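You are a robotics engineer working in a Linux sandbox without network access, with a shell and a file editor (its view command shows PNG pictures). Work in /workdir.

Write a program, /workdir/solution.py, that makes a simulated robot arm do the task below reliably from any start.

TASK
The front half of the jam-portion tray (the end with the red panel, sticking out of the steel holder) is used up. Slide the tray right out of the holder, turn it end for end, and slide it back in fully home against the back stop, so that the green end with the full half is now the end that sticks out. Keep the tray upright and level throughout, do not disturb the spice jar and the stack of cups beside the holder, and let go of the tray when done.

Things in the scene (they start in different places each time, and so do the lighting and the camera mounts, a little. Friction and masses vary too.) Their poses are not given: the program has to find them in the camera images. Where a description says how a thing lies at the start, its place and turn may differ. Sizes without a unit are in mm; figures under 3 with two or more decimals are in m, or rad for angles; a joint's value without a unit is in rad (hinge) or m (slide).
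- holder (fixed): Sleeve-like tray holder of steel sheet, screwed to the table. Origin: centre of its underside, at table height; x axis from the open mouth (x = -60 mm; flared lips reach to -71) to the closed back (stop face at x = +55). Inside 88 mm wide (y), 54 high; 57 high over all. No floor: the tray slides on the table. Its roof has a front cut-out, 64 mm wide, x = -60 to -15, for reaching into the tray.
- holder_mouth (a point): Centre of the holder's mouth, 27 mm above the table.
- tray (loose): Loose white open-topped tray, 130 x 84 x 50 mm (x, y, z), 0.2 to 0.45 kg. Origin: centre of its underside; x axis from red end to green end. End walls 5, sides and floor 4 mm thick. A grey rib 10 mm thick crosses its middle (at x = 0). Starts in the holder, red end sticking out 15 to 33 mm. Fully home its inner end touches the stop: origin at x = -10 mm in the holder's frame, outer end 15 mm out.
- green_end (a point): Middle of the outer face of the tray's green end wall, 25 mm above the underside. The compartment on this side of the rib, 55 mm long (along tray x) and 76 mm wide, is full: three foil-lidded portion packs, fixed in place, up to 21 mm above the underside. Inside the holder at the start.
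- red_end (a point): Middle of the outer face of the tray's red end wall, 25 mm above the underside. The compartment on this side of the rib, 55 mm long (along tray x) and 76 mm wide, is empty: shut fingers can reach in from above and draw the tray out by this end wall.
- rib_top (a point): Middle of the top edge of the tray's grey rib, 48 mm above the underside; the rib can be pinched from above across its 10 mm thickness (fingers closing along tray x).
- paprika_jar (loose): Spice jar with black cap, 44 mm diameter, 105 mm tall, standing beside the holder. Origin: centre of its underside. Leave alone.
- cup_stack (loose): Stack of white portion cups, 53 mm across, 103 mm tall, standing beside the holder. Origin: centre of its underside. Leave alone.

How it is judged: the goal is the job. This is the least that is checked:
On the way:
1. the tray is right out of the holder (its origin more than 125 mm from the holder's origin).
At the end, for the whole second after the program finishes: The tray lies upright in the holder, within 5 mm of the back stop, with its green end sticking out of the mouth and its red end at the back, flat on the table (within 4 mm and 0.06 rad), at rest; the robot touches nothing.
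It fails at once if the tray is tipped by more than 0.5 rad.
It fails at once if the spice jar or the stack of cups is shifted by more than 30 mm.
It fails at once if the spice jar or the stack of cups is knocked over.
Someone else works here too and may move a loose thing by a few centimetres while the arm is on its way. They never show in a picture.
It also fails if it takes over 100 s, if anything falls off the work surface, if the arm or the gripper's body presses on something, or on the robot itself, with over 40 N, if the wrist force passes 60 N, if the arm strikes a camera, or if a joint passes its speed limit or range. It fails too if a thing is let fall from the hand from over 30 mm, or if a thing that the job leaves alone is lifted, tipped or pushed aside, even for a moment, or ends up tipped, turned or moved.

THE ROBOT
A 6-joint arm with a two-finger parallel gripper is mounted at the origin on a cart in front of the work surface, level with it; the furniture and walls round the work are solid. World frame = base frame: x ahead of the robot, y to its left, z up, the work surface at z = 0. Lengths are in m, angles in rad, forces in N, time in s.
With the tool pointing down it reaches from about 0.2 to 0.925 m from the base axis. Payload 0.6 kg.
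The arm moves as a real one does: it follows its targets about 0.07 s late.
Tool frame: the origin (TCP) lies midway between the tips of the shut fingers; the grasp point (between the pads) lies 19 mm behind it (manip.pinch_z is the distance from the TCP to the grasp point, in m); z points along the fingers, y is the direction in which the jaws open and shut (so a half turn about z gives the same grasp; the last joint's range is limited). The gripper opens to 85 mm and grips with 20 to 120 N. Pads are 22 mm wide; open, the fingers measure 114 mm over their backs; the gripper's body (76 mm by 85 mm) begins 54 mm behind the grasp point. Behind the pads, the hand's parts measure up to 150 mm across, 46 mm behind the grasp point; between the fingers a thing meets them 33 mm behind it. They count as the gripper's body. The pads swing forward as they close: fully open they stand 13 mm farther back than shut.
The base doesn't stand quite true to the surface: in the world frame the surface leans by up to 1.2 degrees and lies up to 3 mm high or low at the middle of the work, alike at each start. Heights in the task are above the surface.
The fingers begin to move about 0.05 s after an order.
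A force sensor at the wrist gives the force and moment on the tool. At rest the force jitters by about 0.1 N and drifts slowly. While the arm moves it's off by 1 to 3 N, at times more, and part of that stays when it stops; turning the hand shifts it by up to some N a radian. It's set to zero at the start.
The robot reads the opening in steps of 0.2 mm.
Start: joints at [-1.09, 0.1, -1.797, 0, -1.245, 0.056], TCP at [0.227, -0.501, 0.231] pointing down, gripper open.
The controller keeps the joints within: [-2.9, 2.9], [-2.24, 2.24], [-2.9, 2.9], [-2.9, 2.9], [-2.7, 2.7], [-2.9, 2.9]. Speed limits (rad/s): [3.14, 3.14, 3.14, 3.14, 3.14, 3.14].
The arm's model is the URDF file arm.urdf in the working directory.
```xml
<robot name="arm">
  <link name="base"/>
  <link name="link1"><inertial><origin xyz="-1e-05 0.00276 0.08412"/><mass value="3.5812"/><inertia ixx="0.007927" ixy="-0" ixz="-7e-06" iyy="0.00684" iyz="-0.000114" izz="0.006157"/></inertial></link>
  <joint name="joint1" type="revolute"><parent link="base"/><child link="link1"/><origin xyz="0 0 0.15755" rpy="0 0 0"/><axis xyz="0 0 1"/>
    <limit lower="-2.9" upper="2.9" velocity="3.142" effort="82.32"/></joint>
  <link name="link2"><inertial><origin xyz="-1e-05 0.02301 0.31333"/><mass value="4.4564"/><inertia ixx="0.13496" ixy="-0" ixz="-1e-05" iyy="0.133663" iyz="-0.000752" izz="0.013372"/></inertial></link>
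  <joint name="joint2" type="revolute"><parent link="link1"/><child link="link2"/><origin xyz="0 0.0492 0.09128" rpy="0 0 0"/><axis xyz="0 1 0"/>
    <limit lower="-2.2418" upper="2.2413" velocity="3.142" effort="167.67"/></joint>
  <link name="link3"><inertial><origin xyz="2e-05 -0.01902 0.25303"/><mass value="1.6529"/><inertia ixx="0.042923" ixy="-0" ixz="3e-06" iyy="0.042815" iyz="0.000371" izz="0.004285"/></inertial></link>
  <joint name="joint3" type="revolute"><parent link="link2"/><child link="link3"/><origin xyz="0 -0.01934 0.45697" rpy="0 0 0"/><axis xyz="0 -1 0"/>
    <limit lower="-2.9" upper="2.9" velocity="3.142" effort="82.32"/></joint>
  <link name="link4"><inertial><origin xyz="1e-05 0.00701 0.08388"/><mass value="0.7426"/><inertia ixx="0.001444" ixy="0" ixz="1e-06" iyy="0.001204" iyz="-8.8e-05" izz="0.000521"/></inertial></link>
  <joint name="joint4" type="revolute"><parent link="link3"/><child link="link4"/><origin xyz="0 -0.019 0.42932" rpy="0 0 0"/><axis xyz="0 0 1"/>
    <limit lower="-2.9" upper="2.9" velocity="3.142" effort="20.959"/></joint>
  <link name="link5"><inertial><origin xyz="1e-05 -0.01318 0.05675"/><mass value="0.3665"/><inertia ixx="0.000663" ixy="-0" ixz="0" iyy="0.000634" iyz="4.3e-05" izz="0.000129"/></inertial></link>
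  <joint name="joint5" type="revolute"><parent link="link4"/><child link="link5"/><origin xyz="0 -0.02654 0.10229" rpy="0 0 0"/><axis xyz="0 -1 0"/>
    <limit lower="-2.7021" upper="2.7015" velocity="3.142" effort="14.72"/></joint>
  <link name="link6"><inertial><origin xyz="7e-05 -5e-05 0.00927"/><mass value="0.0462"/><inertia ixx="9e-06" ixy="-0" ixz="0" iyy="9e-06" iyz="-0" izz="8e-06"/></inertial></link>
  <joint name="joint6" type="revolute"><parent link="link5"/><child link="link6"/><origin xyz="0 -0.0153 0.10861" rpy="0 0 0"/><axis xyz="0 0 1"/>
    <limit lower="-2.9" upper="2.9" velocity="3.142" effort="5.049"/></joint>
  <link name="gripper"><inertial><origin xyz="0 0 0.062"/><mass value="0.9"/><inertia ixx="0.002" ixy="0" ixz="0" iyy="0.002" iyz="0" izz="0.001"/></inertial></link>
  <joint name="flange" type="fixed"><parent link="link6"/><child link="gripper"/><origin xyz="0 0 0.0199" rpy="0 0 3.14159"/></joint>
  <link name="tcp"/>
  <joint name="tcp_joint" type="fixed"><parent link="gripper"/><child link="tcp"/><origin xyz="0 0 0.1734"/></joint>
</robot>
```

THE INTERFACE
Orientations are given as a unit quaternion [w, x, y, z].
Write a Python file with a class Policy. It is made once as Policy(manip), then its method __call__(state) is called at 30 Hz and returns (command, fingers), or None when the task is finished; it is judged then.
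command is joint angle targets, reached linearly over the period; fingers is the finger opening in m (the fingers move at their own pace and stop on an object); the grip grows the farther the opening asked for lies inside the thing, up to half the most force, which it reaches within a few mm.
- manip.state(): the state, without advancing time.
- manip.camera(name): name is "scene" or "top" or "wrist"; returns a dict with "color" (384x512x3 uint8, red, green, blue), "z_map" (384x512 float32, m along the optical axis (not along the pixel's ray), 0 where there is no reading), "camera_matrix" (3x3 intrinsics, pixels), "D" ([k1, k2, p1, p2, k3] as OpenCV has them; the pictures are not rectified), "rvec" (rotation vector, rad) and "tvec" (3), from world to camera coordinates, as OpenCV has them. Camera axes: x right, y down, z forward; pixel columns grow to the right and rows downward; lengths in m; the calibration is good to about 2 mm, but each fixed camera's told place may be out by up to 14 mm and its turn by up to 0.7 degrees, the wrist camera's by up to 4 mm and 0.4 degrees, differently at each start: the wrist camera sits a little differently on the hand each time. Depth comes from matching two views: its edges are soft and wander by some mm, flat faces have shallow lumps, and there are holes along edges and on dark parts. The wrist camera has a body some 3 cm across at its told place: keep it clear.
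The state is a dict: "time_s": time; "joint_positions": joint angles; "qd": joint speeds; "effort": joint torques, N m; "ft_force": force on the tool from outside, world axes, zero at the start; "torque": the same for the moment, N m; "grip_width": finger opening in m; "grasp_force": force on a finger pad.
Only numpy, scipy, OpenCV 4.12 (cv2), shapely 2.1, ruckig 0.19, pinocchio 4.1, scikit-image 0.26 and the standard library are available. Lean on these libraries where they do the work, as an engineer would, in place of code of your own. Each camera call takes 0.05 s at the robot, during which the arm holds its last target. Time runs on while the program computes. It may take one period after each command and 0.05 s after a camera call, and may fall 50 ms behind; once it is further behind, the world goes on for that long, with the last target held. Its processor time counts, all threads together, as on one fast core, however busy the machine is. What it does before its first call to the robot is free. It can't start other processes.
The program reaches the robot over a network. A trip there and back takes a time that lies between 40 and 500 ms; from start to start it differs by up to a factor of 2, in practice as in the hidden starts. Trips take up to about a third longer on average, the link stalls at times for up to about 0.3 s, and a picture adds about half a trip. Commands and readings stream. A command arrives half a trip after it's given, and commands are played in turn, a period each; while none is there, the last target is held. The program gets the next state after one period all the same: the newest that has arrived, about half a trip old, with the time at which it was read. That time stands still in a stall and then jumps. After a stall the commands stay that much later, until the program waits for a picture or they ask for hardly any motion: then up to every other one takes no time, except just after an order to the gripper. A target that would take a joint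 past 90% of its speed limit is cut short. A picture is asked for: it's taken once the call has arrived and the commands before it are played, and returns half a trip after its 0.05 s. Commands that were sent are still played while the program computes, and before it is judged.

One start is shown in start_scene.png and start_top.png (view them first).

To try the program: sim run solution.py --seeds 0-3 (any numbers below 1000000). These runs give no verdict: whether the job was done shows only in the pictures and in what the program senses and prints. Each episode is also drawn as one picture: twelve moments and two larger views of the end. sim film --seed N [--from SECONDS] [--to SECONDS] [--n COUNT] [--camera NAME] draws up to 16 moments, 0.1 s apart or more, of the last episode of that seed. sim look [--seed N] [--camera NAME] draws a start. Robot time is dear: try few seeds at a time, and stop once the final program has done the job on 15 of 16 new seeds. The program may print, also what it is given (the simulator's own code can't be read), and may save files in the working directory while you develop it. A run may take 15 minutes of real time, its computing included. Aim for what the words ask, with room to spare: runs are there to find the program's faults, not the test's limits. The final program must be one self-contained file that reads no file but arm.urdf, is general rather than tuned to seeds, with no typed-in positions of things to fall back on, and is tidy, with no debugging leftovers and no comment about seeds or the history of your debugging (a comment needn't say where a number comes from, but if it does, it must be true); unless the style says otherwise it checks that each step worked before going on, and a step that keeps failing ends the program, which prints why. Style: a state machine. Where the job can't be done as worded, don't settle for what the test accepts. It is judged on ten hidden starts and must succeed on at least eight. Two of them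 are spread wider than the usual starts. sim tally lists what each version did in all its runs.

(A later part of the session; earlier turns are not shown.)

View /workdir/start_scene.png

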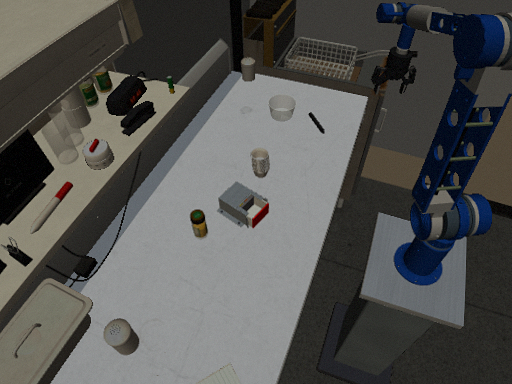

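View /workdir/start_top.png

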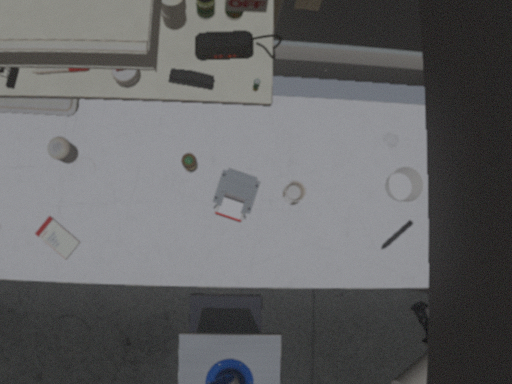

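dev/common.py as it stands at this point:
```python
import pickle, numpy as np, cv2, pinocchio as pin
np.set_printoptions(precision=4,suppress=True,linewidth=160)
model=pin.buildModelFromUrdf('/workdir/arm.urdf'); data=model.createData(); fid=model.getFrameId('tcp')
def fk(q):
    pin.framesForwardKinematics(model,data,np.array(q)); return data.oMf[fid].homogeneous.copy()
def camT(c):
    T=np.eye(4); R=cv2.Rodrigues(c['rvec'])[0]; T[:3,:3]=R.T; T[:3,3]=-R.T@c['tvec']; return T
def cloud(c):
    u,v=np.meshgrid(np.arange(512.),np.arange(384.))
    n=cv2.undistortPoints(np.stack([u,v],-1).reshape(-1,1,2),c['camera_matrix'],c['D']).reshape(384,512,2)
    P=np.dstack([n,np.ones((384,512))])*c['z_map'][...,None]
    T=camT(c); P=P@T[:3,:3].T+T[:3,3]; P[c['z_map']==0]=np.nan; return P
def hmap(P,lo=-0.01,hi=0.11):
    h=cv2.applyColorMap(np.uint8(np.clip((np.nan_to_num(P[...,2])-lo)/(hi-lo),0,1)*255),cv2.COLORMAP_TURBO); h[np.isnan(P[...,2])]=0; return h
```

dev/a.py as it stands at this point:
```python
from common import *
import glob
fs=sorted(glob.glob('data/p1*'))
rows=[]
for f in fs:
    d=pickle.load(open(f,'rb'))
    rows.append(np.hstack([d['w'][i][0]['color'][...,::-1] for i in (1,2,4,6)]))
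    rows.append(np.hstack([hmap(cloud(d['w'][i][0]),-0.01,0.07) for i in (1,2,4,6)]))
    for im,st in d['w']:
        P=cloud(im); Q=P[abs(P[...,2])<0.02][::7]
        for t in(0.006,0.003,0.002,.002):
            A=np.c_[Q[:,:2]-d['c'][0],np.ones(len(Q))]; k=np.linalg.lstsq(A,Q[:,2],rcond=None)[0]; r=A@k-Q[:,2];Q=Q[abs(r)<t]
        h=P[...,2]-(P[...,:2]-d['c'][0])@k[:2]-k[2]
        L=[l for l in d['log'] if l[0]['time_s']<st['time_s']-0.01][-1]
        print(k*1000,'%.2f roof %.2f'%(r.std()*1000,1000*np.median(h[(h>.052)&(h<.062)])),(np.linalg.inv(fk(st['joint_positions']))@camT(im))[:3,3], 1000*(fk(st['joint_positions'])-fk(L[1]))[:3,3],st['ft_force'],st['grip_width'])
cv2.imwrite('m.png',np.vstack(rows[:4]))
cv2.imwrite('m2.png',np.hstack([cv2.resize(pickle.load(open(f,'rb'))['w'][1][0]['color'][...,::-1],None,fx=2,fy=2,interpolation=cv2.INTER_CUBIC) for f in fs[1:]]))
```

```bash
cd /workdir; cat > solution.py <<'E'
"""Turn the jam-portion tray end for end in its holder.

The program is a state machine:

    FIND -> MEASURE -> LOOK -+-> DRAW ------------------------------------------+-> LOOK
                             +-> GRASP -> WITHDRAW -> TURN -> INSERT -> RELEASE -+
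                             +-> PUSH ------------------------------------------+
                             +-> DONE

LOOK chooses the next step from where it sees the tray, so it is also the check on the step
before it. A state that is entered too often ends the program, which prints why.

Poses are in the holder's frame (x into the holder, z up from the table) unless noted: the
tray's is (x, y, yaw), the hand's (x, y, z, yaw). Units are m, rad, N and s.
"""
from collections import Counter
from enum import Enum, auto

import cv2
import numpy as np
import pinocchio as pin
import ruckig
import shapely
from scipy.optimize import least_squares

PERIOD = 1 / 30
TIME_LIMIT = 96.0
JOINT_LIMITS = np.array([2.9, 2.24, 2.9, 2.9, 2.7, 2.9]) - 0.02

# The holder.
ROOF_Z = 0.057
MOUTH_X = -0.060
LIPS_X = -0.071
HOLDER_BODY = shapely.box(MOUTH_X, -0.047, 0.058, 0.047)
ROOF = HOLDER_BODY - shapely.box(MOUTH_X, -0.032, -0.015, 0.032)
LIPS = shapely.MultiLineString([[(MOUTH_X, s * 0.046), (LIPS_X, s * 0.052)] for s in (-1, 1)])
# Round the roof and in the front of its cut-out, nothing is as high as the roof.
ROOF_SURROUND = ((shapely.box(MOUTH_X, -0.067, 0.078, 0.067) - HOLDER_BODY)
                 | shapely.box(MOUTH_X, -0.032, -0.035, 0.032))

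# The tray.
HALF_LENGTH = 0.065
HALF_WIDTH = 0.042
RIM_Z = 0.050
END_WALL_X = 0.0625
RIB_THICKNESS = 0.010
RIM_LINES = (shapely.box(-END_WALL_X, -0.040, END_WALL_X, 0.040).exterior
             | shapely.LineString([(0, -0.040), (0, 0.040)]))
TURN_RADIUS = np.hypot(HALF_LENGTH, HALF_WIDTH)

# Stations of the tray's origin along the holder's axis.
HOME_X = -0.010
RIB_FREE_X = -0.065
HANDOVER_X = -0.082
GUIDED_X = -0.105
OUTSIDE_X = LIPS_X - HALF_LENGTH - 0.012
TURN_X = LIPS_X - TURN_RADIUS - 0.015
HOME_TOLERANCE = 0.003

# The hand. At either of the two yaws the jaws open along the holder's axis.
HAND_YAWS = (-np.pi / 2, np.pi / 2)
LOOK_X, LOOK_SIDE, LOOK_Z = -0.075, 0.035, 0.190
HOVER_Z = 0.078
FINGER_Z = 0.034
PINCH_Z = 0.030
SKIM_LIFT = 0.0015
TURN_LIFT = 0.012
FINGERTIP_THICKNESS = 0.0075
HOOK_X = -0.035  # in the tray's frame
OPEN, AJAR, SHUT = 0.085, 0.036, 0.0

# Speeds, and the changes of wrist force that stop a move.
FAST, CARRY, SLIDE, GENTLE, CREEP = 0.35, 0.10, 0.045, 0.025, 0.004
YAW_SPEED = 1.4
BLOCKED_FORCE = 14.0
STOP_FORCE = 8.0


class Failure(Exception):
    """The job cannot go on."""


# ---------------------------------------------------------------- geometry

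def wrap(angle, period=2 * np.pi):
    return (angle + period / 2) % period - period / 2


def rotation(yaw):
    return np.array([[np.cos(yaw), -np.sin(yaw)], [np.sin(yaw), np.cos(yaw)]])


def to_local(pose, xy):
    return (xy - pose[:2]) @ rotation(pose[2])


def from_local(pose, xy):
    return np.asarray(xy) @ rotation(pose[2]).T + pose[:2]


def planar_frame(pose):
    return pin.SE3(pin.rpy.rpyToMatrix(0.0, 0.0, pose[2]), np.array([pose[0], pose[1], 0.0]))


def distance(shape, xy):
    return shapely.distance(shape, shapely.points(xy))


def green_is_out(tray):
    return np.cos(tray[2]) < 0


# ---------------------------------------------------------------- vision

def morph(mask, operation, size):
    return cv2.morphologyEx(mask.astype(np.uint8), operation, np.ones((size, size), np.uint8)) > 0


class Picture:
    """A colour and depth picture, with the camera's told pose in the world."""

    def __init__(self, shot):
        self.color = shot["color"]
        self.depth = np.where(shot["z_map"] > 0, shot["z_map"], np.nan)
        rows, columns = np.indices(self.depth.shape, dtype=float)
        pixels = np.dstack([columns, rows])
        rays = cv2.undistortPoints(pixels.reshape(-1, 1, 2), shot["camera_matrix"], shot["D"])
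        self.rays = np.dstack([rays.reshape(pixels.shape), np.ones(self.depth.shape)])
        self.pose = pin.SE3(cv2.Rodrigues(shot["rvec"])[0], np.ravel(shot["tvec"])).inverse()

    def points(self, camera):
        """Each pixel's point (NaN without a reading) in the frame where the camera has that pose."""
        return (self.rays * self.depth[..., None]) @ camera.rotation.T + camera.translation

    def at_height(self, camera, mask, height):
        """Where the rays of the masked pixels meet a level plane; free of depth noise."""
        rays = self.rays[mask] @ camera.rotation.T
        return camera.translation[:2] + rays[:, :2] * (height - camera.translation[2]) / rays[:, 2:]


def find_table(picture):
    """A world pose whose xy plane is the work surface, or None."""
    points = picture.points(picture.pose)[::3, ::3].reshape(-1, 3)
    points = points[np.abs(points[:, 2]) < 0.04]
    if len(points) < 500:
        return None
    design = np.c_[points[:, :2], np.ones(len(points))]
    plane = np.array([0.0, 0.0, np.median(points[:, 2])])
    for _ in range(6):
        misfit = np.abs(design @ plane - points[:, 2])
        near = misfit <= 3 * np.median(misfit)
        plane = np.linalg.lstsq(design[near], points[near, 2], rcond=None)[0]
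    return pin.SE3(pin.exp3(np.array([plane[1], -plane[0], 0.0])), np.array([0.0, 0.0, plane[2]]))


def match_roof(points, cell=0.004):
    """The planar pose at which the roof's shape best fits the points' heights, or None."""
    points = points[(np.abs(points[..., 2]) < 0.15) & (np.hypot(points[..., 0], points[..., 1]) < 1.0)]
    high = np.abs(points[:, 2] - ROOF_Z) < 0.012
    if not high.any():
        return None
    half = int(0.11 / cell)
    corner = points[:, :2].min(axis=0) - half * cell
    cells = np.round((points[:, :2] - corner) / cell).astype(int)
    grid = np.zeros(cells.max(axis=0) + half + 1, np.float32)
    grid[tuple(cells[high].T)] = 1
    grid = morph(grid, cv2.MORPH_CLOSE, 3).astype(np.float32)

    offsets = (np.indices((2 * half + 1,) * 2) - half) * cell
    inside = shapely.contains_xy(ROOF, *offsets)
    template = np.float32((1.0 * inside - shapely.contains_xy(ROOF_SURROUND, *offsets)) / inside.sum())
    best_score, best_pose = 0.6, None
    for degrees in range(-180, 180, 4):
        turn = cv2.getRotationMatrix2D((half, half), degrees, 1.0)
        scores = cv2.matchTemplate(grid, cv2.warpAffine(template, turn, template.shape), cv2.TM_CCORR)
        _, score, _, (column, row) = cv2.minMaxLoc(scores)
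        if score > best_score:
            best_score = score
            best_pose = np.r_[corner + (np.array([row, column]) + half) * cell, np.radians(degrees)]
    return best_pose


def fit_roof_outline(picture, camera, guess):
    """Refine the holder's planar pose on the outline of its roof; None if that does not fit."""
    roof = np.abs(picture.points(camera)[..., 2] - ROOF_Z - 0.001) < 0.004
    roof = morph(morph(roof, cv2.MORPH_CLOSE, 3), cv2.MORPH_OPEN, 7)
    edge = picture.at_height(camera, morph(roof, cv2.MORPH_GRADIENT, 3), ROOF_Z)
    edge = edge[distance(ROOF.exterior, to_local(guess, edge)) < 0.012]
    if len(edge) < 300:
        return None

    def misfit(unknowns):
        """Signed distance from the outline, less a common inset for the soft depth edges."""
        local = to_local(unknowns, edge)
        side = np.where(shapely.contains_xy(ROOF, *local.T), -1, 1)
        return side * distance(ROOF.exterior, local) + unknowns[3]

    fit = least_squares(misfit, np.r_[guess, 0.0], loss="soft_l1", f_scale=0.0007, x_scale=[1, 1, 15, 1])
    return fit.x[:3] if np.mean(np.abs(fit.fun) < 0.002) > 0.7 else None


def find_holder(picture, refine):
    """The holder's world pose as this picture has it, or None."""
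    table = find_table(picture)
    if table is None:
        return None
    camera = table.actInv(picture.pose)
    pose = match_roof(picture.points(camera))
    if pose is not None and refine:
        pose = fit_roof_outline(picture, camera, pose)
    return None if pose is None else table * planar_frame(pose)


def guess_tray(picture, camera, rim):
    """Yield the tray poses suggested by each long red or green strip among the rim pixels."""
    red, green, blue = cv2.split(cv2.blur(picture.color, (3, 3)).astype(np.float32))
    ends = ((red > 1.6 * np.maximum(green, blue) + 5, -END_WALL_X),
            (green > 1.3 * np.maximum(red, blue) + 5, END_WALL_X))
    for painted, wall_x in ends:
        count, labels, stats, _ = cv2.connectedComponentsWithStats(painted.astype(np.uint8))
        for label in range(1, count):
            if stats[label, cv2.CC_STAT_AREA] < 150:
                continue
            strip = picture.at_height(camera, rim & (labels == label), RIM_Z)
            if len(strip) < 80:
                continue
            centre, sides, degrees = cv2.minAreaRect(strip.astype(np.float32))
            if min(sides) < 0.015 and 0.055 < max(sides) < 0.095:
                across = np.radians(degrees if sides[0] < sides[1] else degrees + 90)
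                for yaw in (across, across + np.pi):
                    yield np.r_[centre - rotation(yaw)[:, 0] * wall_x, yaw]


def find_tray(picture, camera):
    """The tray's pose, fitted to the top edges of its walls and rib, or None."""
    heights = picture.points(camera)[..., 2]
    rim = (np.abs(heights - RIM_Z + 0.001) < 0.004) & ~morph(heights > ROOF_Z + 0.008, cv2.MORPH_DILATE, 9)
    tops = picture.at_height(camera, rim, RIM_Z)
    tops = tops[~shapely.contains_xy((ROOF | LIPS).buffer(0.003), *tops.T)]
    tops = tops[::1 + len(tops) // 1500]
    guesses = [(guess, tops[distance(RIM_LINES, to_local(guess, tops)) < 0.012])
               for guess in guess_tray(picture, camera, rim)]
    if not guesses:
        return None
    guess, near = max(guesses, key=lambda pair: len(pair[1]))
    if len(near) < 100:
        return None
    fit = least_squares(lambda pose: distance(RIM_LINES, to_local(pose, near)), guess,
                        loss="soft_l1", f_scale=0.004, x_scale=[1, 1, 15])
    return np.r_[fit.x[:2], wrap(fit.x[2])] if np.median(fit.fun) < 0.003 else None


def find_obstacles(picture, camera, tray):
    """Ground positions of whatever stands on the table besides the holder and the tray."""
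    points = picture.points(camera)
    heights = points[..., 2]
    # Soft depth edges leave points hanging in mid-air.
    steps = cv2.morphologyEx(cv2.medianBlur(np.nan_to_num(picture.depth).astype(np.float32), 3),
                             cv2.MORPH_GRADIENT, np.ones((3, 3), np.uint8))
    hand = morph(heights > LOOK_Z - 0.02, cv2.MORPH_DILATE, 15)
    solid = (heights > 0.008) & (steps < 0.012) & ~hand
    xy = points[morph(solid, cv2.MORPH_OPEN, 3)][::3, :2]
    tray_outline = shapely.transform(RIM_LINES.envelope, lambda corners: from_local(tray, corners))
    return xy[~shapely.contains_xy((HOLDER_BODY | LIPS | tray_outline).buffer(0.02), *xy.T)]


def turning_spot(obstacles):
    """The place nearest the mouth where the tray can turn clear of the obstacles, or None."""
    spots = [np.array([TURN_X - back, side])
             for back in np.linspace(0, 0.04, 5) for side in np.linspace(-0.04, 0.04, 9)]
    clear = [spot for spot in spots
             if np.all(np.linalg.norm(obstacles - spot, axis=1) > TURN_RADIUS + 0.015)]
    return min(clear, key=lambda spot: np.hypot(spot[0] - TURN_X, spot[1]), default=None)


# ---------------------------------------------------------------- motion

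class Arm:
    """Straight moves of the downward-pointing hand. Actions are generators, one step a period."""

    def __init__(self):
        self.model = pin.buildModelFromUrdf("arm.urdf")
        self.data = self.model.createData()
        self.tcp = self.model.getFrameId("tcp")
        self.frame = pin.SE3.Identity()
        self.state = self.joints = self.pose = None
        self.fingers = OPEN
        self.stale_periods = 0

    def update(self, state):
        if self.state is None:
            self.joints = np.array(state["joint_positions"], float)
        else:
            self.stale_periods = 0 if state["time_s"] > self.state["time_s"] else self.stale_periods + 1
        self.state = state

    def set_frame(self, frame):
        """Take hand poses in this frame from now on."""
        self.frame = frame
        hand = frame.actInv(self._forward(self.joints))
        self.pose = np.r_[hand.translation, np.arctan2(hand.rotation[1, 0], hand.rotation[0, 0])]

    @property
    def force(self):
        return self.frame.rotation.T @ self.state["ft_force"]

    def _forward(self, joints):
        pin.framesForwardKinematics(self.model, self.data, joints)
        return self.data.oMf[self.tcp]

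    def _command(self, pose):
        goal = self.frame * pin.SE3(pin.rpy.rpyToMatrix(np.pi, 0.0, pose[3]), pose[:3].copy())
        joints = self.joints
        for _ in range(3):
            error = pin.log6(self._forward(joints).actInv(goal)).vector
            jacobian = pin.computeFrameJacobian(self.model, self.data, joints, self.tcp)
            joints = joints + np.linalg.solve(jacobian, error)
        if np.any(np.abs(joints) > JOINT_LIMITS) or np.abs(joints - self.joints).max() > 2.8 * PERIOD:
            raise Failure("the next hand pose is out of the arm's reach")
        self.joints, self.pose = joints, pose

    def _path(self, goal, speed):
        request = ruckig.InputParameter(4)
        request.current_position, request.target_position = list(self.pose), list(goal)
        request.max_velocity = [speed] * 3 + [YAW_SPEED]
        request.max_acceleration = [0.8] * 3 + [3.0]
        request.max_jerk = [5.0] * 3 + [15.0]
        request.synchronization = ruckig.Synchronization.Phase
        trajectory = ruckig.Trajectory(4)
        ruckig.Ruckig(4).calculate(request, trajectory)
        times = np.linspace(0, trajectory.duration, int(trajectory.duration / PERIOD) + 2)
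        return [np.array(trajectory.at_time(time)[0]) for time in times[1:]]

    def move(self, goal, speed=FAST):
        for pose in self._path(goal, speed):
            self._command(pose)
            yield

    def shift(self, x=0.0, z=0.0, speed=CARRY):
        yield from self.move(self.pose + [x, 0, z, 0], speed)

    def guarded_move(self, goal, speed, limit=BLOCKED_FORCE):
        """Move, and return whether the goal was reached.

        If the wrist force changes by more than the limit, go back to where that was felt.
        """
        rest = self.force
        for pose in self._path(goal, speed):
            while self.stale_periods > 2:
                yield
            if np.linalg.norm(self.force - rest) > limit:
                felt = self.frame.actInv(self._forward(self.state["joint_positions"])).translation
                self._command(np.r_[felt, self.pose[3]])
                yield from self.settle()
                return False
            self._command(pose)
            yield
        yield from self.settle()
        return np.linalg.norm(self.force - rest) <= limit

    def wait(self, seconds, until=lambda: False):
        for _ in range(round(seconds / PERIOD)):
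            yield
            if until():
                return

    def settle(self):
        """Wait until the readings show the arm at rest on its target."""
        yield from self.wait(1.2, lambda: np.abs(self.state["joint_positions"] - self.joints).max() < 0.003
                             and np.abs(self.state["qd"]).max() < 0.01)

    def set_fingers(self, opening, expected):
        """Order an opening, and return whether the fingers come to the expected one."""
        self.fingers = opening
        yield from self.wait(2.0, lambda: self.opening_is(expected))
        return self.opening_is(expected)

    def opening_is(self, width):
        return abs(self.state["grip_width"] - width) < 0.003


# ---------------------------------------------------------------- the job

class State(Enum):
    FIND = auto()
    MEASURE = auto()
    LOOK = auto()
    DRAW = auto()
    GRASP = auto()
    WITHDRAW = auto()
    TURN = auto()
    INSERT = auto()
    RELEASE = auto()
    PUSH = auto()
    DONE = auto()


MAX_TRIES = 4


class Policy:
    """Each state is a generator method of the same name that returns the next state."""

    def __init__(self, manip):
        self.manip = manip
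        self.arm = Arm()
        self.mount_error = pin.SE3.Identity()  # the wrist camera's true pose in its told frame
        self.tray = None  # pose when last seen
        self.spot = None  # where the tray is to be turned
        self.held = None  # the tray's planar pose relative to the hand
        self.last_setback = "it did not have its effect"
        self.machine = self.run()

    def __call__(self, state):
        self.arm.update(state)
        try:
            if state["time_s"] > TIME_LIMIT:
                raise Failure("out of time")
            next(self.machine)
        except StopIteration:
            return None
        except Failure as failure:
            print(f"Giving up: {failure}.")
            return None
        return self.arm.joints, self.arm.fingers

    def run(self):
        state, tries = State.FIND, Counter()
        while state is not State.DONE:
            tries[state] += 1
            if state is not State.LOOK and tries[state] > MAX_TRIES:
                raise Failure(f"{state.name} was tried {MAX_TRIES} times; {self.last_setback}")
            state = yield from getattr(self, state.name.lower())()
        print(f"Done: green end out, tray seen {1000 * (HOME_X - self.tray[0]):.1f} mm from the back stop.")

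    # States

    def find(self):
        """Find the holder roughly with a fixed camera."""
        yield from self.arm.settle()
        for name in ("top", "scene"):
            holder = find_holder(Picture(self.manip.camera(name)), refine=False)
            if holder is not None:
                self.arm.set_frame(holder)
                return State.MEASURE
        return self.setback("no fixed camera shows the holder", State.FIND)

    def measure(self):
        """Measure the holder from two opposite hand yaws, whose mounting errors cancel."""
        views = []
        for yaw in sorted(HAND_YAWS, key=lambda yaw: abs(yaw - self.arm.pose[3])):
            picture = yield from self.overview(yaw)
            seen = find_holder(picture, refine=True)
            if seen is None:
                return self.setback("the wrist camera does not show the holder", State.FIND)
            views.append((picture.pose, seen))
        holder = pin.SE3.Interpolate(*(seen for _, seen in views), 0.5)
        errors = [told.actInv(holder * seen.actInv(told)) for told, seen in views]
        self.mount_error = pin.SE3.Interpolate(*errors, 0.5)
        self.arm.set_frame(holder)
        return State.LOOK

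    def look(self):
        """Rise clear, see how the tray lies and choose the next step."""
        if self.arm.pose[2] < HOVER_Z:
            yield from self.arm.shift(z=HOVER_Z - self.arm.pose[2])
        for _ in range(MAX_TRIES):
            picture = yield from self.overview(self.hand_yaw())
            camera = self.wrist_camera(picture)
            self.tray = find_tray(picture, camera)
            if self.tray is not None:
                break
        else:
            raise Failure("the tray is not to be seen in or before the holder")
        if green_is_out(self.tray) and self.tray[0] > GUIDED_X:
            return State.DONE if self.tray[0] > HOME_X - HOME_TOLERANCE else State.PUSH
        if self.tray[0] > RIB_FREE_X:
            return State.DRAW
        self.spot = turning_spot(find_obstacles(picture, camera, self.tray))
        return State.GRASP

    def draw(self):
        """Hook shut fingers behind the red wall and draw the tray out until its rib is free."""
        if not (yield from self.reach_down(HOOK_X, FINGER_Z, SHUT)):
            return State.LOOK
        goal = self.arm.pose.copy()
        goal[0] = HANDOVER_X - END_WALL_X + 0.0025 + FINGERTIP_THICKNESS
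        drawn = yield from self.arm.guarded_move(goal, SLIDE)
        yield from self.arm.shift(x=0.010)
        return State.LOOK if drawn else self.setback("the tray stuck while being drawn", State.LOOK)

    def grasp(self):
        """Pinch the middle of the rib."""
        if self.spot is None:
            return self.setback("there is no room to turn the tray", State.LOOK)
        if not (yield from self.reach_down(0.0, PINCH_Z, AJAR)):
            return State.LOOK
        hand = self.arm.pose[[0, 1, 3]]
        self.held = np.r_[to_local(hand, self.tray[:2]), self.tray[2] - hand[2]]
        yield from self.arm.set_fingers(SHUT, RIB_THICKNESS)
        yield from self.arm.wait(1.0, self.holding)
        if self.holding():
            return State.WITHDRAW
        return self.setback("the fingers missed the rib", State.RELEASE)

    def withdraw(self):
        """Slide the tray along the holder's axis until it is clear of the lips."""
        yaw = self.hand_yaw()
        for x, speed in ((self.tray[0], GENTLE), (min(self.tray[0], OUTSIDE_X), SLIDE)):
            if not (yield from self.carry((x, 0.0), SKIM_LIFT, yaw, speed)):
                return self.setback("the tray stuck or slipped on its way out", State.RELEASE)
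        return State.INSERT if green_is_out(self.tray) else State.TURN

    def turn(self):
        """Turn the tray end for end just above the table."""
        for yaw in (self.hand_yaw(), -self.hand_yaw()):
            if not (yield from self.carry(self.spot, TURN_LIFT, yaw, CARRY)):
                return self.setback("the tray met something or slipped in the turn", State.RELEASE)
        return State.INSERT

    def insert(self):
        """Line the tray up and slide it in until the holder's walls guide it."""
        for x, speed in ((OUTSIDE_X, SLIDE), (HANDOVER_X, GENTLE)):
            if not (yield from self.carry((x, 0.0), SKIM_LIFT, self.hand_yaw(), speed)):
                yield from self.arm.shift(x=-0.015, speed=SLIDE)
                return self.setback("the tray stuck or slipped on its way in", State.RELEASE)
        return State.RELEASE

    def release(self):
        """Set the tray on the table and let go of the rib."""
        goal = self.arm.pose.copy()
        goal[2] = PINCH_Z
        yield from self.arm.guarded_move(goal, GENTLE)
        if (yield from self.arm.set_fingers(AJAR, AJAR)):
            return State.LOOK
        return self.setback("the fingers do not open", State.RELEASE)

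    def push(self):
        """Push on the green wall with shut fingers, creeping at the last until the stop is felt."""
        touch_x = HALF_LENGTH + FINGERTIP_THICKNESS
        if not (yield from self.reach_down(touch_x + 0.014, FINGER_Z, SHUT)):
            return State.LOOK
        home = np.array([HOME_X - touch_x, 0.0, FINGER_Z, self.hand_yaw()])
        slid = yield from self.arm.guarded_move(home - [0.008, 0, 0, 0], SLIDE)
        if slid:
            yield from self.arm.guarded_move(home + [0.006, 0, 0, 0], CREEP, STOP_FORCE)
        yield from self.arm.shift(x=-0.012)
        return State.LOOK if slid else self.setback("the tray stuck while being pushed", State.LOOK)

    # Shared steps

    def setback(self, reason, next_state):
        print(f"Setback at {self.arm.state['time_s']:.1f} s: {reason}.")
        self.last_setback = reason
        return next_state

    def hand_yaw(self):
        """The nearer of the two working yaws."""
        return min(HAND_YAWS, key=lambda yaw: abs(yaw - self.arm.pose[3]))

    def holding(self):
        return self.arm.opening_is(RIB_THICKNESS) and self.arm.state["grasp_force"] > 10.0

    def wrist_camera(self, picture):
        """The wrist camera's corrected pose in the holder's frame."""
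        return self.arm.frame.actInv(picture.pose * self.mount_error)

    def photograph(self, pose):
        yield from self.arm.move(pose)
        yield from self.arm.settle()
        return Picture(self.manip.camera("wrist"))

    def overview(self, yaw):
        """Photograph the holder and the table before it, from well above the jar and the cups."""
        self.arm.fingers = OPEN
        return (yield from self.photograph([LOOK_X, -LOOK_SIDE * np.sin(yaw), LOOK_Z, yaw]))

    def over_tray(self, x, height):
        """The hand pose, square to the tray, at a point of the tray's axis."""
        return np.r_[from_local(self.tray, (x, 0.0)), height, self.hand_yaw() + wrap(self.tray[2], np.pi)]

    def reach_down(self, x, height, opening):
        """Lower the fingers at a point of the tray's axis, after a last look; return success."""
        self.arm.fingers = opening
        picture = yield from self.photograph(self.over_tray(x, HOVER_Z))
        tray = find_tray(picture, self.wrist_camera(picture))
        if tray is None or np.linalg.norm(tray[:2] - self.tray[:2]) > 0.006:
            return self.setback("the tray is not where it was", False)
        self.tray = tray
        yield from self.arm.move(self.over_tray(x, HOVER_Z - 0.012), CARRY)
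        if not (yield from self.arm.set_fingers(opening, opening)):
            return self.setback("the fingers do not follow their order", False)
        if not (yield from self.arm.guarded_move(self.over_tray(x, height), SLIDE, STOP_FORCE)):
            return self.setback("the fingers met something on their way down", False)
        return True

    def carry(self, xy, lift, yaw, speed):
        """Bring the held tray's origin to a place; return whether it got there, still held."""
        goal = np.r_[xy - rotation(yaw) @ self.held[:2], PINCH_Z + lift, yaw]
        return (yield from self.arm.guarded_move(goal, speed)) and self.holding()
E
cat > dev/a.py <<'E'
from common import *
import glob,sys,time
sys.path.insert(0,'.'); import solution as S
def pl(T): return np.r_[T.translation*1000,np.degrees(pin.rpy.matrixToRpy(T.rotation))]
def ortho(im,cam,z,sc=4000):
    X,Y=np.meshgrid(np.arange(-.11,.07,1/sc),np.arange(-.065,.065,1/sc)); P=np.c_[X.ravel(),Y.ravel(),np.full(X.size,z)]
    I=cam.inverse(); uv=cv2.projectPoints(P,cv2.Rodrigues(I.rotation.copy())[0],I.translation.copy(),im['camera_matrix'],im['D'])[0].reshape(*X.shape,2).astype(np.float32)
    return cv2.remap(im['color'][...,::-1],uv,None,cv2.INTER_CUBIC)
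def px(xy): return np.int32(np.round((np.array(xy)-[-.11,-.065])*4000))
rows=[]
if __name__=='__main__':
  for f in sorted(glob.glob('data/p1*')):
    d=pickle.load(open(f,'rb'))
    pics=[S.Picture(w[0]) for w in d['w']]
    t=time.process_time(); Hs=[S.find_holder(p,True) for p in pics]; print('t',(time.process_time()-t)/7)
    H=pin.SE3.Interpolate(Hs[1],Hs[3],.5); C=pin.SE3.Interpolate(*[pics[i].pose.actInv(H*Hs[i].actInv(pics[i].pose)) for i in(1,3)],.5)
    print(f,pl(H),pl(C))
    for n in('top','scene'):
        t=time.process_time();h=S.find_holder(S.Picture(d[n]),False); print(n,h and pl(H.actInv(h)),time.process_time()-t)
    row=[]
    for i,(p,h) in enumerate(zip(pics,Hs)):
        cam=H.actInv(p.pose*C); t=time.process_time(); tr=S.find_tray(p,cam); t=time.process_time()-t
        print(i,h and pl(cam*p.pose.actInv(h)).round(2),None if tr is None else (tr*[1000,1000,57.3]).round(2),round(t,2), len(S.find_obstacles(p,cam,tr)) if i==0 else '',S.turning_spot(S.find_obstacles(p,cam,tr)) if i==0 else '')
        if i in(0,):
            o=ortho(d['w'][i][0],cam,.057); cv2.polylines(o,[px(S.ROOF.exterior.coords)],True,(0,255,255)); row.append(o)
        if i in(0,6) and tr is not None:
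            o=ortho(d['w'][i][0],cam,.05); cv2.polylines(o,[px(S.from_local(tr,[(-.065,-.042),(0.005,-.042),(0.005,.042),(-.065,.042)]))],True,(0,255,255)); row.append(o)
    rows.append(np.hstack(row))
    im,st=d['w'][4]; P=cloud(im); T=np.linalg.inv(fk(st['joint_positions'])); P=P@T[:3,:3].T+T[:3,3]; P=P[(P[...,2]<0.01)&(P[...,0]>0.006)]
    print([(z,tuple(np.round(np.percentile(Q[:,1],[2,98])*1000,1).tolist())) for z in range(-44,8,4) for Q in [P[abs(P[:,2]*1000-z)<2]] if len(Q)>10])
  cv2.imwrite('m.png',np.vstack(rows))
E
OMP_NUM_THREADS=1 python3 dev/a.py
```

View /workdir/m.png

```text
t 0.06873369928571428
data/p1_33262.pkl [617.5433  25.5046  -4.0769  -0.1227   0.7618 -11.5847] [-1.1888  2.1675  0.5879 -0.022  -0.0033 -0.0009]
top [ 2.0194 -1.597  -4.1879  0.1038  0.0318 -0.4154] 0.09080849499999999
scene [15.1529 -5.1071  1.0939 -0.237   0.199  -0.4179] 0.12109179999999986
0 [-0.13  0.12  0.02 -0.01 -0.    0.04] [-26.49  -1.16  -0.78] 0.01 269 [-0.1634  0.    ]
1 [ 0.01 -0.01  0.08  0.    0.   -0.03] [-26.36  -0.69  -0.64] 0.02  
2 [-2.47  0.   -0.04 -0.01 -0.    0.18] [-26.52   0.15  -0.08] 0.01  
3 [-0.01  0.01 -0.08 -0.   -0.    0.03] [-27.36  -0.24   0.01] 0.01  
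4 [ 0.01 -0.06 -0.08  0.    0.    0.04] [-27.32  -0.37  -0.02] 0.01  
5 [-0.29 -0.93 -0.14  0.01  0.    0.32] [-28.29  -1.07   0.06] 0.01  
6 None [-28.14   0.34   0.16] 0.02  
[(-44, (-26.3, 28.4)), (-40, (-31.8, 32.6)), (-36, (-15.8, 18.4)), (-32, (-14.0, 15.6)), (-28, (-12.2, 11.9)), (-24, (-12.2, 12.9)), (-20, (-12.4, 12.6)), (-16, (-12.2, 12.9)), (-12, (-11.7, 13.2)), (-8, (-11.1, 13.4)), (-4, (-11.2, 13.6)), (0, (-6.1, 12.4))]
t 0.05881834514285712
data/p1_64201.pkl [534.6382 221.2475  -0.589   -0.1688   0.7019 -14.5287] [ 1.2945  0.062  -0.1009  0.2307 -0.0458 -0.0124]
top [  3.4851  -2.397  -10.1629   0.2109  -0.3802  -1.4724] 0.09263819700000031
scene [-4.4104  0.1224 -8.3556  0.2869  0.3725  2.5308] 0.122638582
0 [ 0.03 -0.09 -0.05 -0.   -0.    0.13] [-22.56   0.08  -0.05] 0.01 1133 [-0.1634  0.    ]
1 [ 0.    0.07  0.08 -0.   -0.    0.11] [-22.57   0.06   0.1 ] 0.02  
2 [-3.87  0.14  0.05 -0.   -0.01  0.19] [-22.5    0.28   0.33] 0.02  
3 [-0.01 -0.06 -0.08  0.    0.   -0.11] [-23.18  -0.03  -0.21] 0.02  
4 [ 0.12 -0.1  -0.08  0.01  0.    0.09] [-23.06   0.35   0.28] 0.01  
5 [-1.23 -0.48  0.    0.01 -0.01 -0.12] [-24.42   0.31   0.48] 0.02  
6 [-2.43  0.61  0.19  0.   -0.01  0.68] [-23.52   0.71   0.73] 0.02  
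[(-44, (-26.4, 30.7)), (-40, (-27.4, 23.5)), (-36, (-13.0, 9.7)), (-32, (-13.7, 10.4)), (-28, (-13.6, 10.6)), (-24, (-13.2, 9.6)), (-20, (-13.4, 10.3)), (-16, (-13.2, 10.8)), (-12, (-11.5, 9.4)), (-8, (-10.3, 5.6)), (-4, (-7.3, 6.1)), (0, (-5.0, 5.2))]
t 0.05997100485714287
data/p1_70416.pkl [596.2139  37.2227   0.0161  -0.0651   0.7634  -6.8335] [-2.0609 -0.3086 -0.0822  0.1134  0.1469  0.0394]
top [ 2.3523 -2.7827 -5.5585 -0.2941 -0.1465  6.8315] 0.08920404199999998
scene [13.837  15.2488  5.3266  0.2806 -0.3176  6.8343] 0.12225995099999976
0 [ 0.52  0.14 -0.09 -0.01 -0.    0.11] [-9.91  0.08  0.1 ] 0.01 768 [-0.1634  0.    ]
1 [-0.01  0.1   0.08 -0.   -0.    0.2 ] [-9.78  0.03 -0.03] 0.01  
2 [-3.59  0.56  0.   -0.01 -0.01  0.21] [-10.61   1.12   0.11] 0.02  
3 [ 0.01 -0.11 -0.08  0.    0.   -0.2 ] [-11.11  -0.09  -0.23] 0.01  
4 [-0.45 -0.06 -0.09  0.01  0.01 -0.14] [-11.18   0.26   0.11] 0.02  
5 [-3.66 -0.54 -0.09  0.02 -0.   -0.03] [-13.13  -0.35   0.18] 0.01  
6 [-4.55  1.16  0.15  0.01 -0.01  1.27] [-12.34   1.19   0.32] 0.01  
[(-44, (-26.5, 30.8)), (-40, (-11.4, 19.5)), (-36, (-11.4, 12.2)), (-32, (-11.0, 12.7)), (-28, (-10.5, 13.2)), (-24, (-11.1, 13.2)), (-20, (-11.6, 7.8)), (-16, (-11.4, 13.3)), (-12, (-10.2, 12.1)), (-8, (-5.2, 7.8)), (-4, (-4.7, 8.4))]
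```

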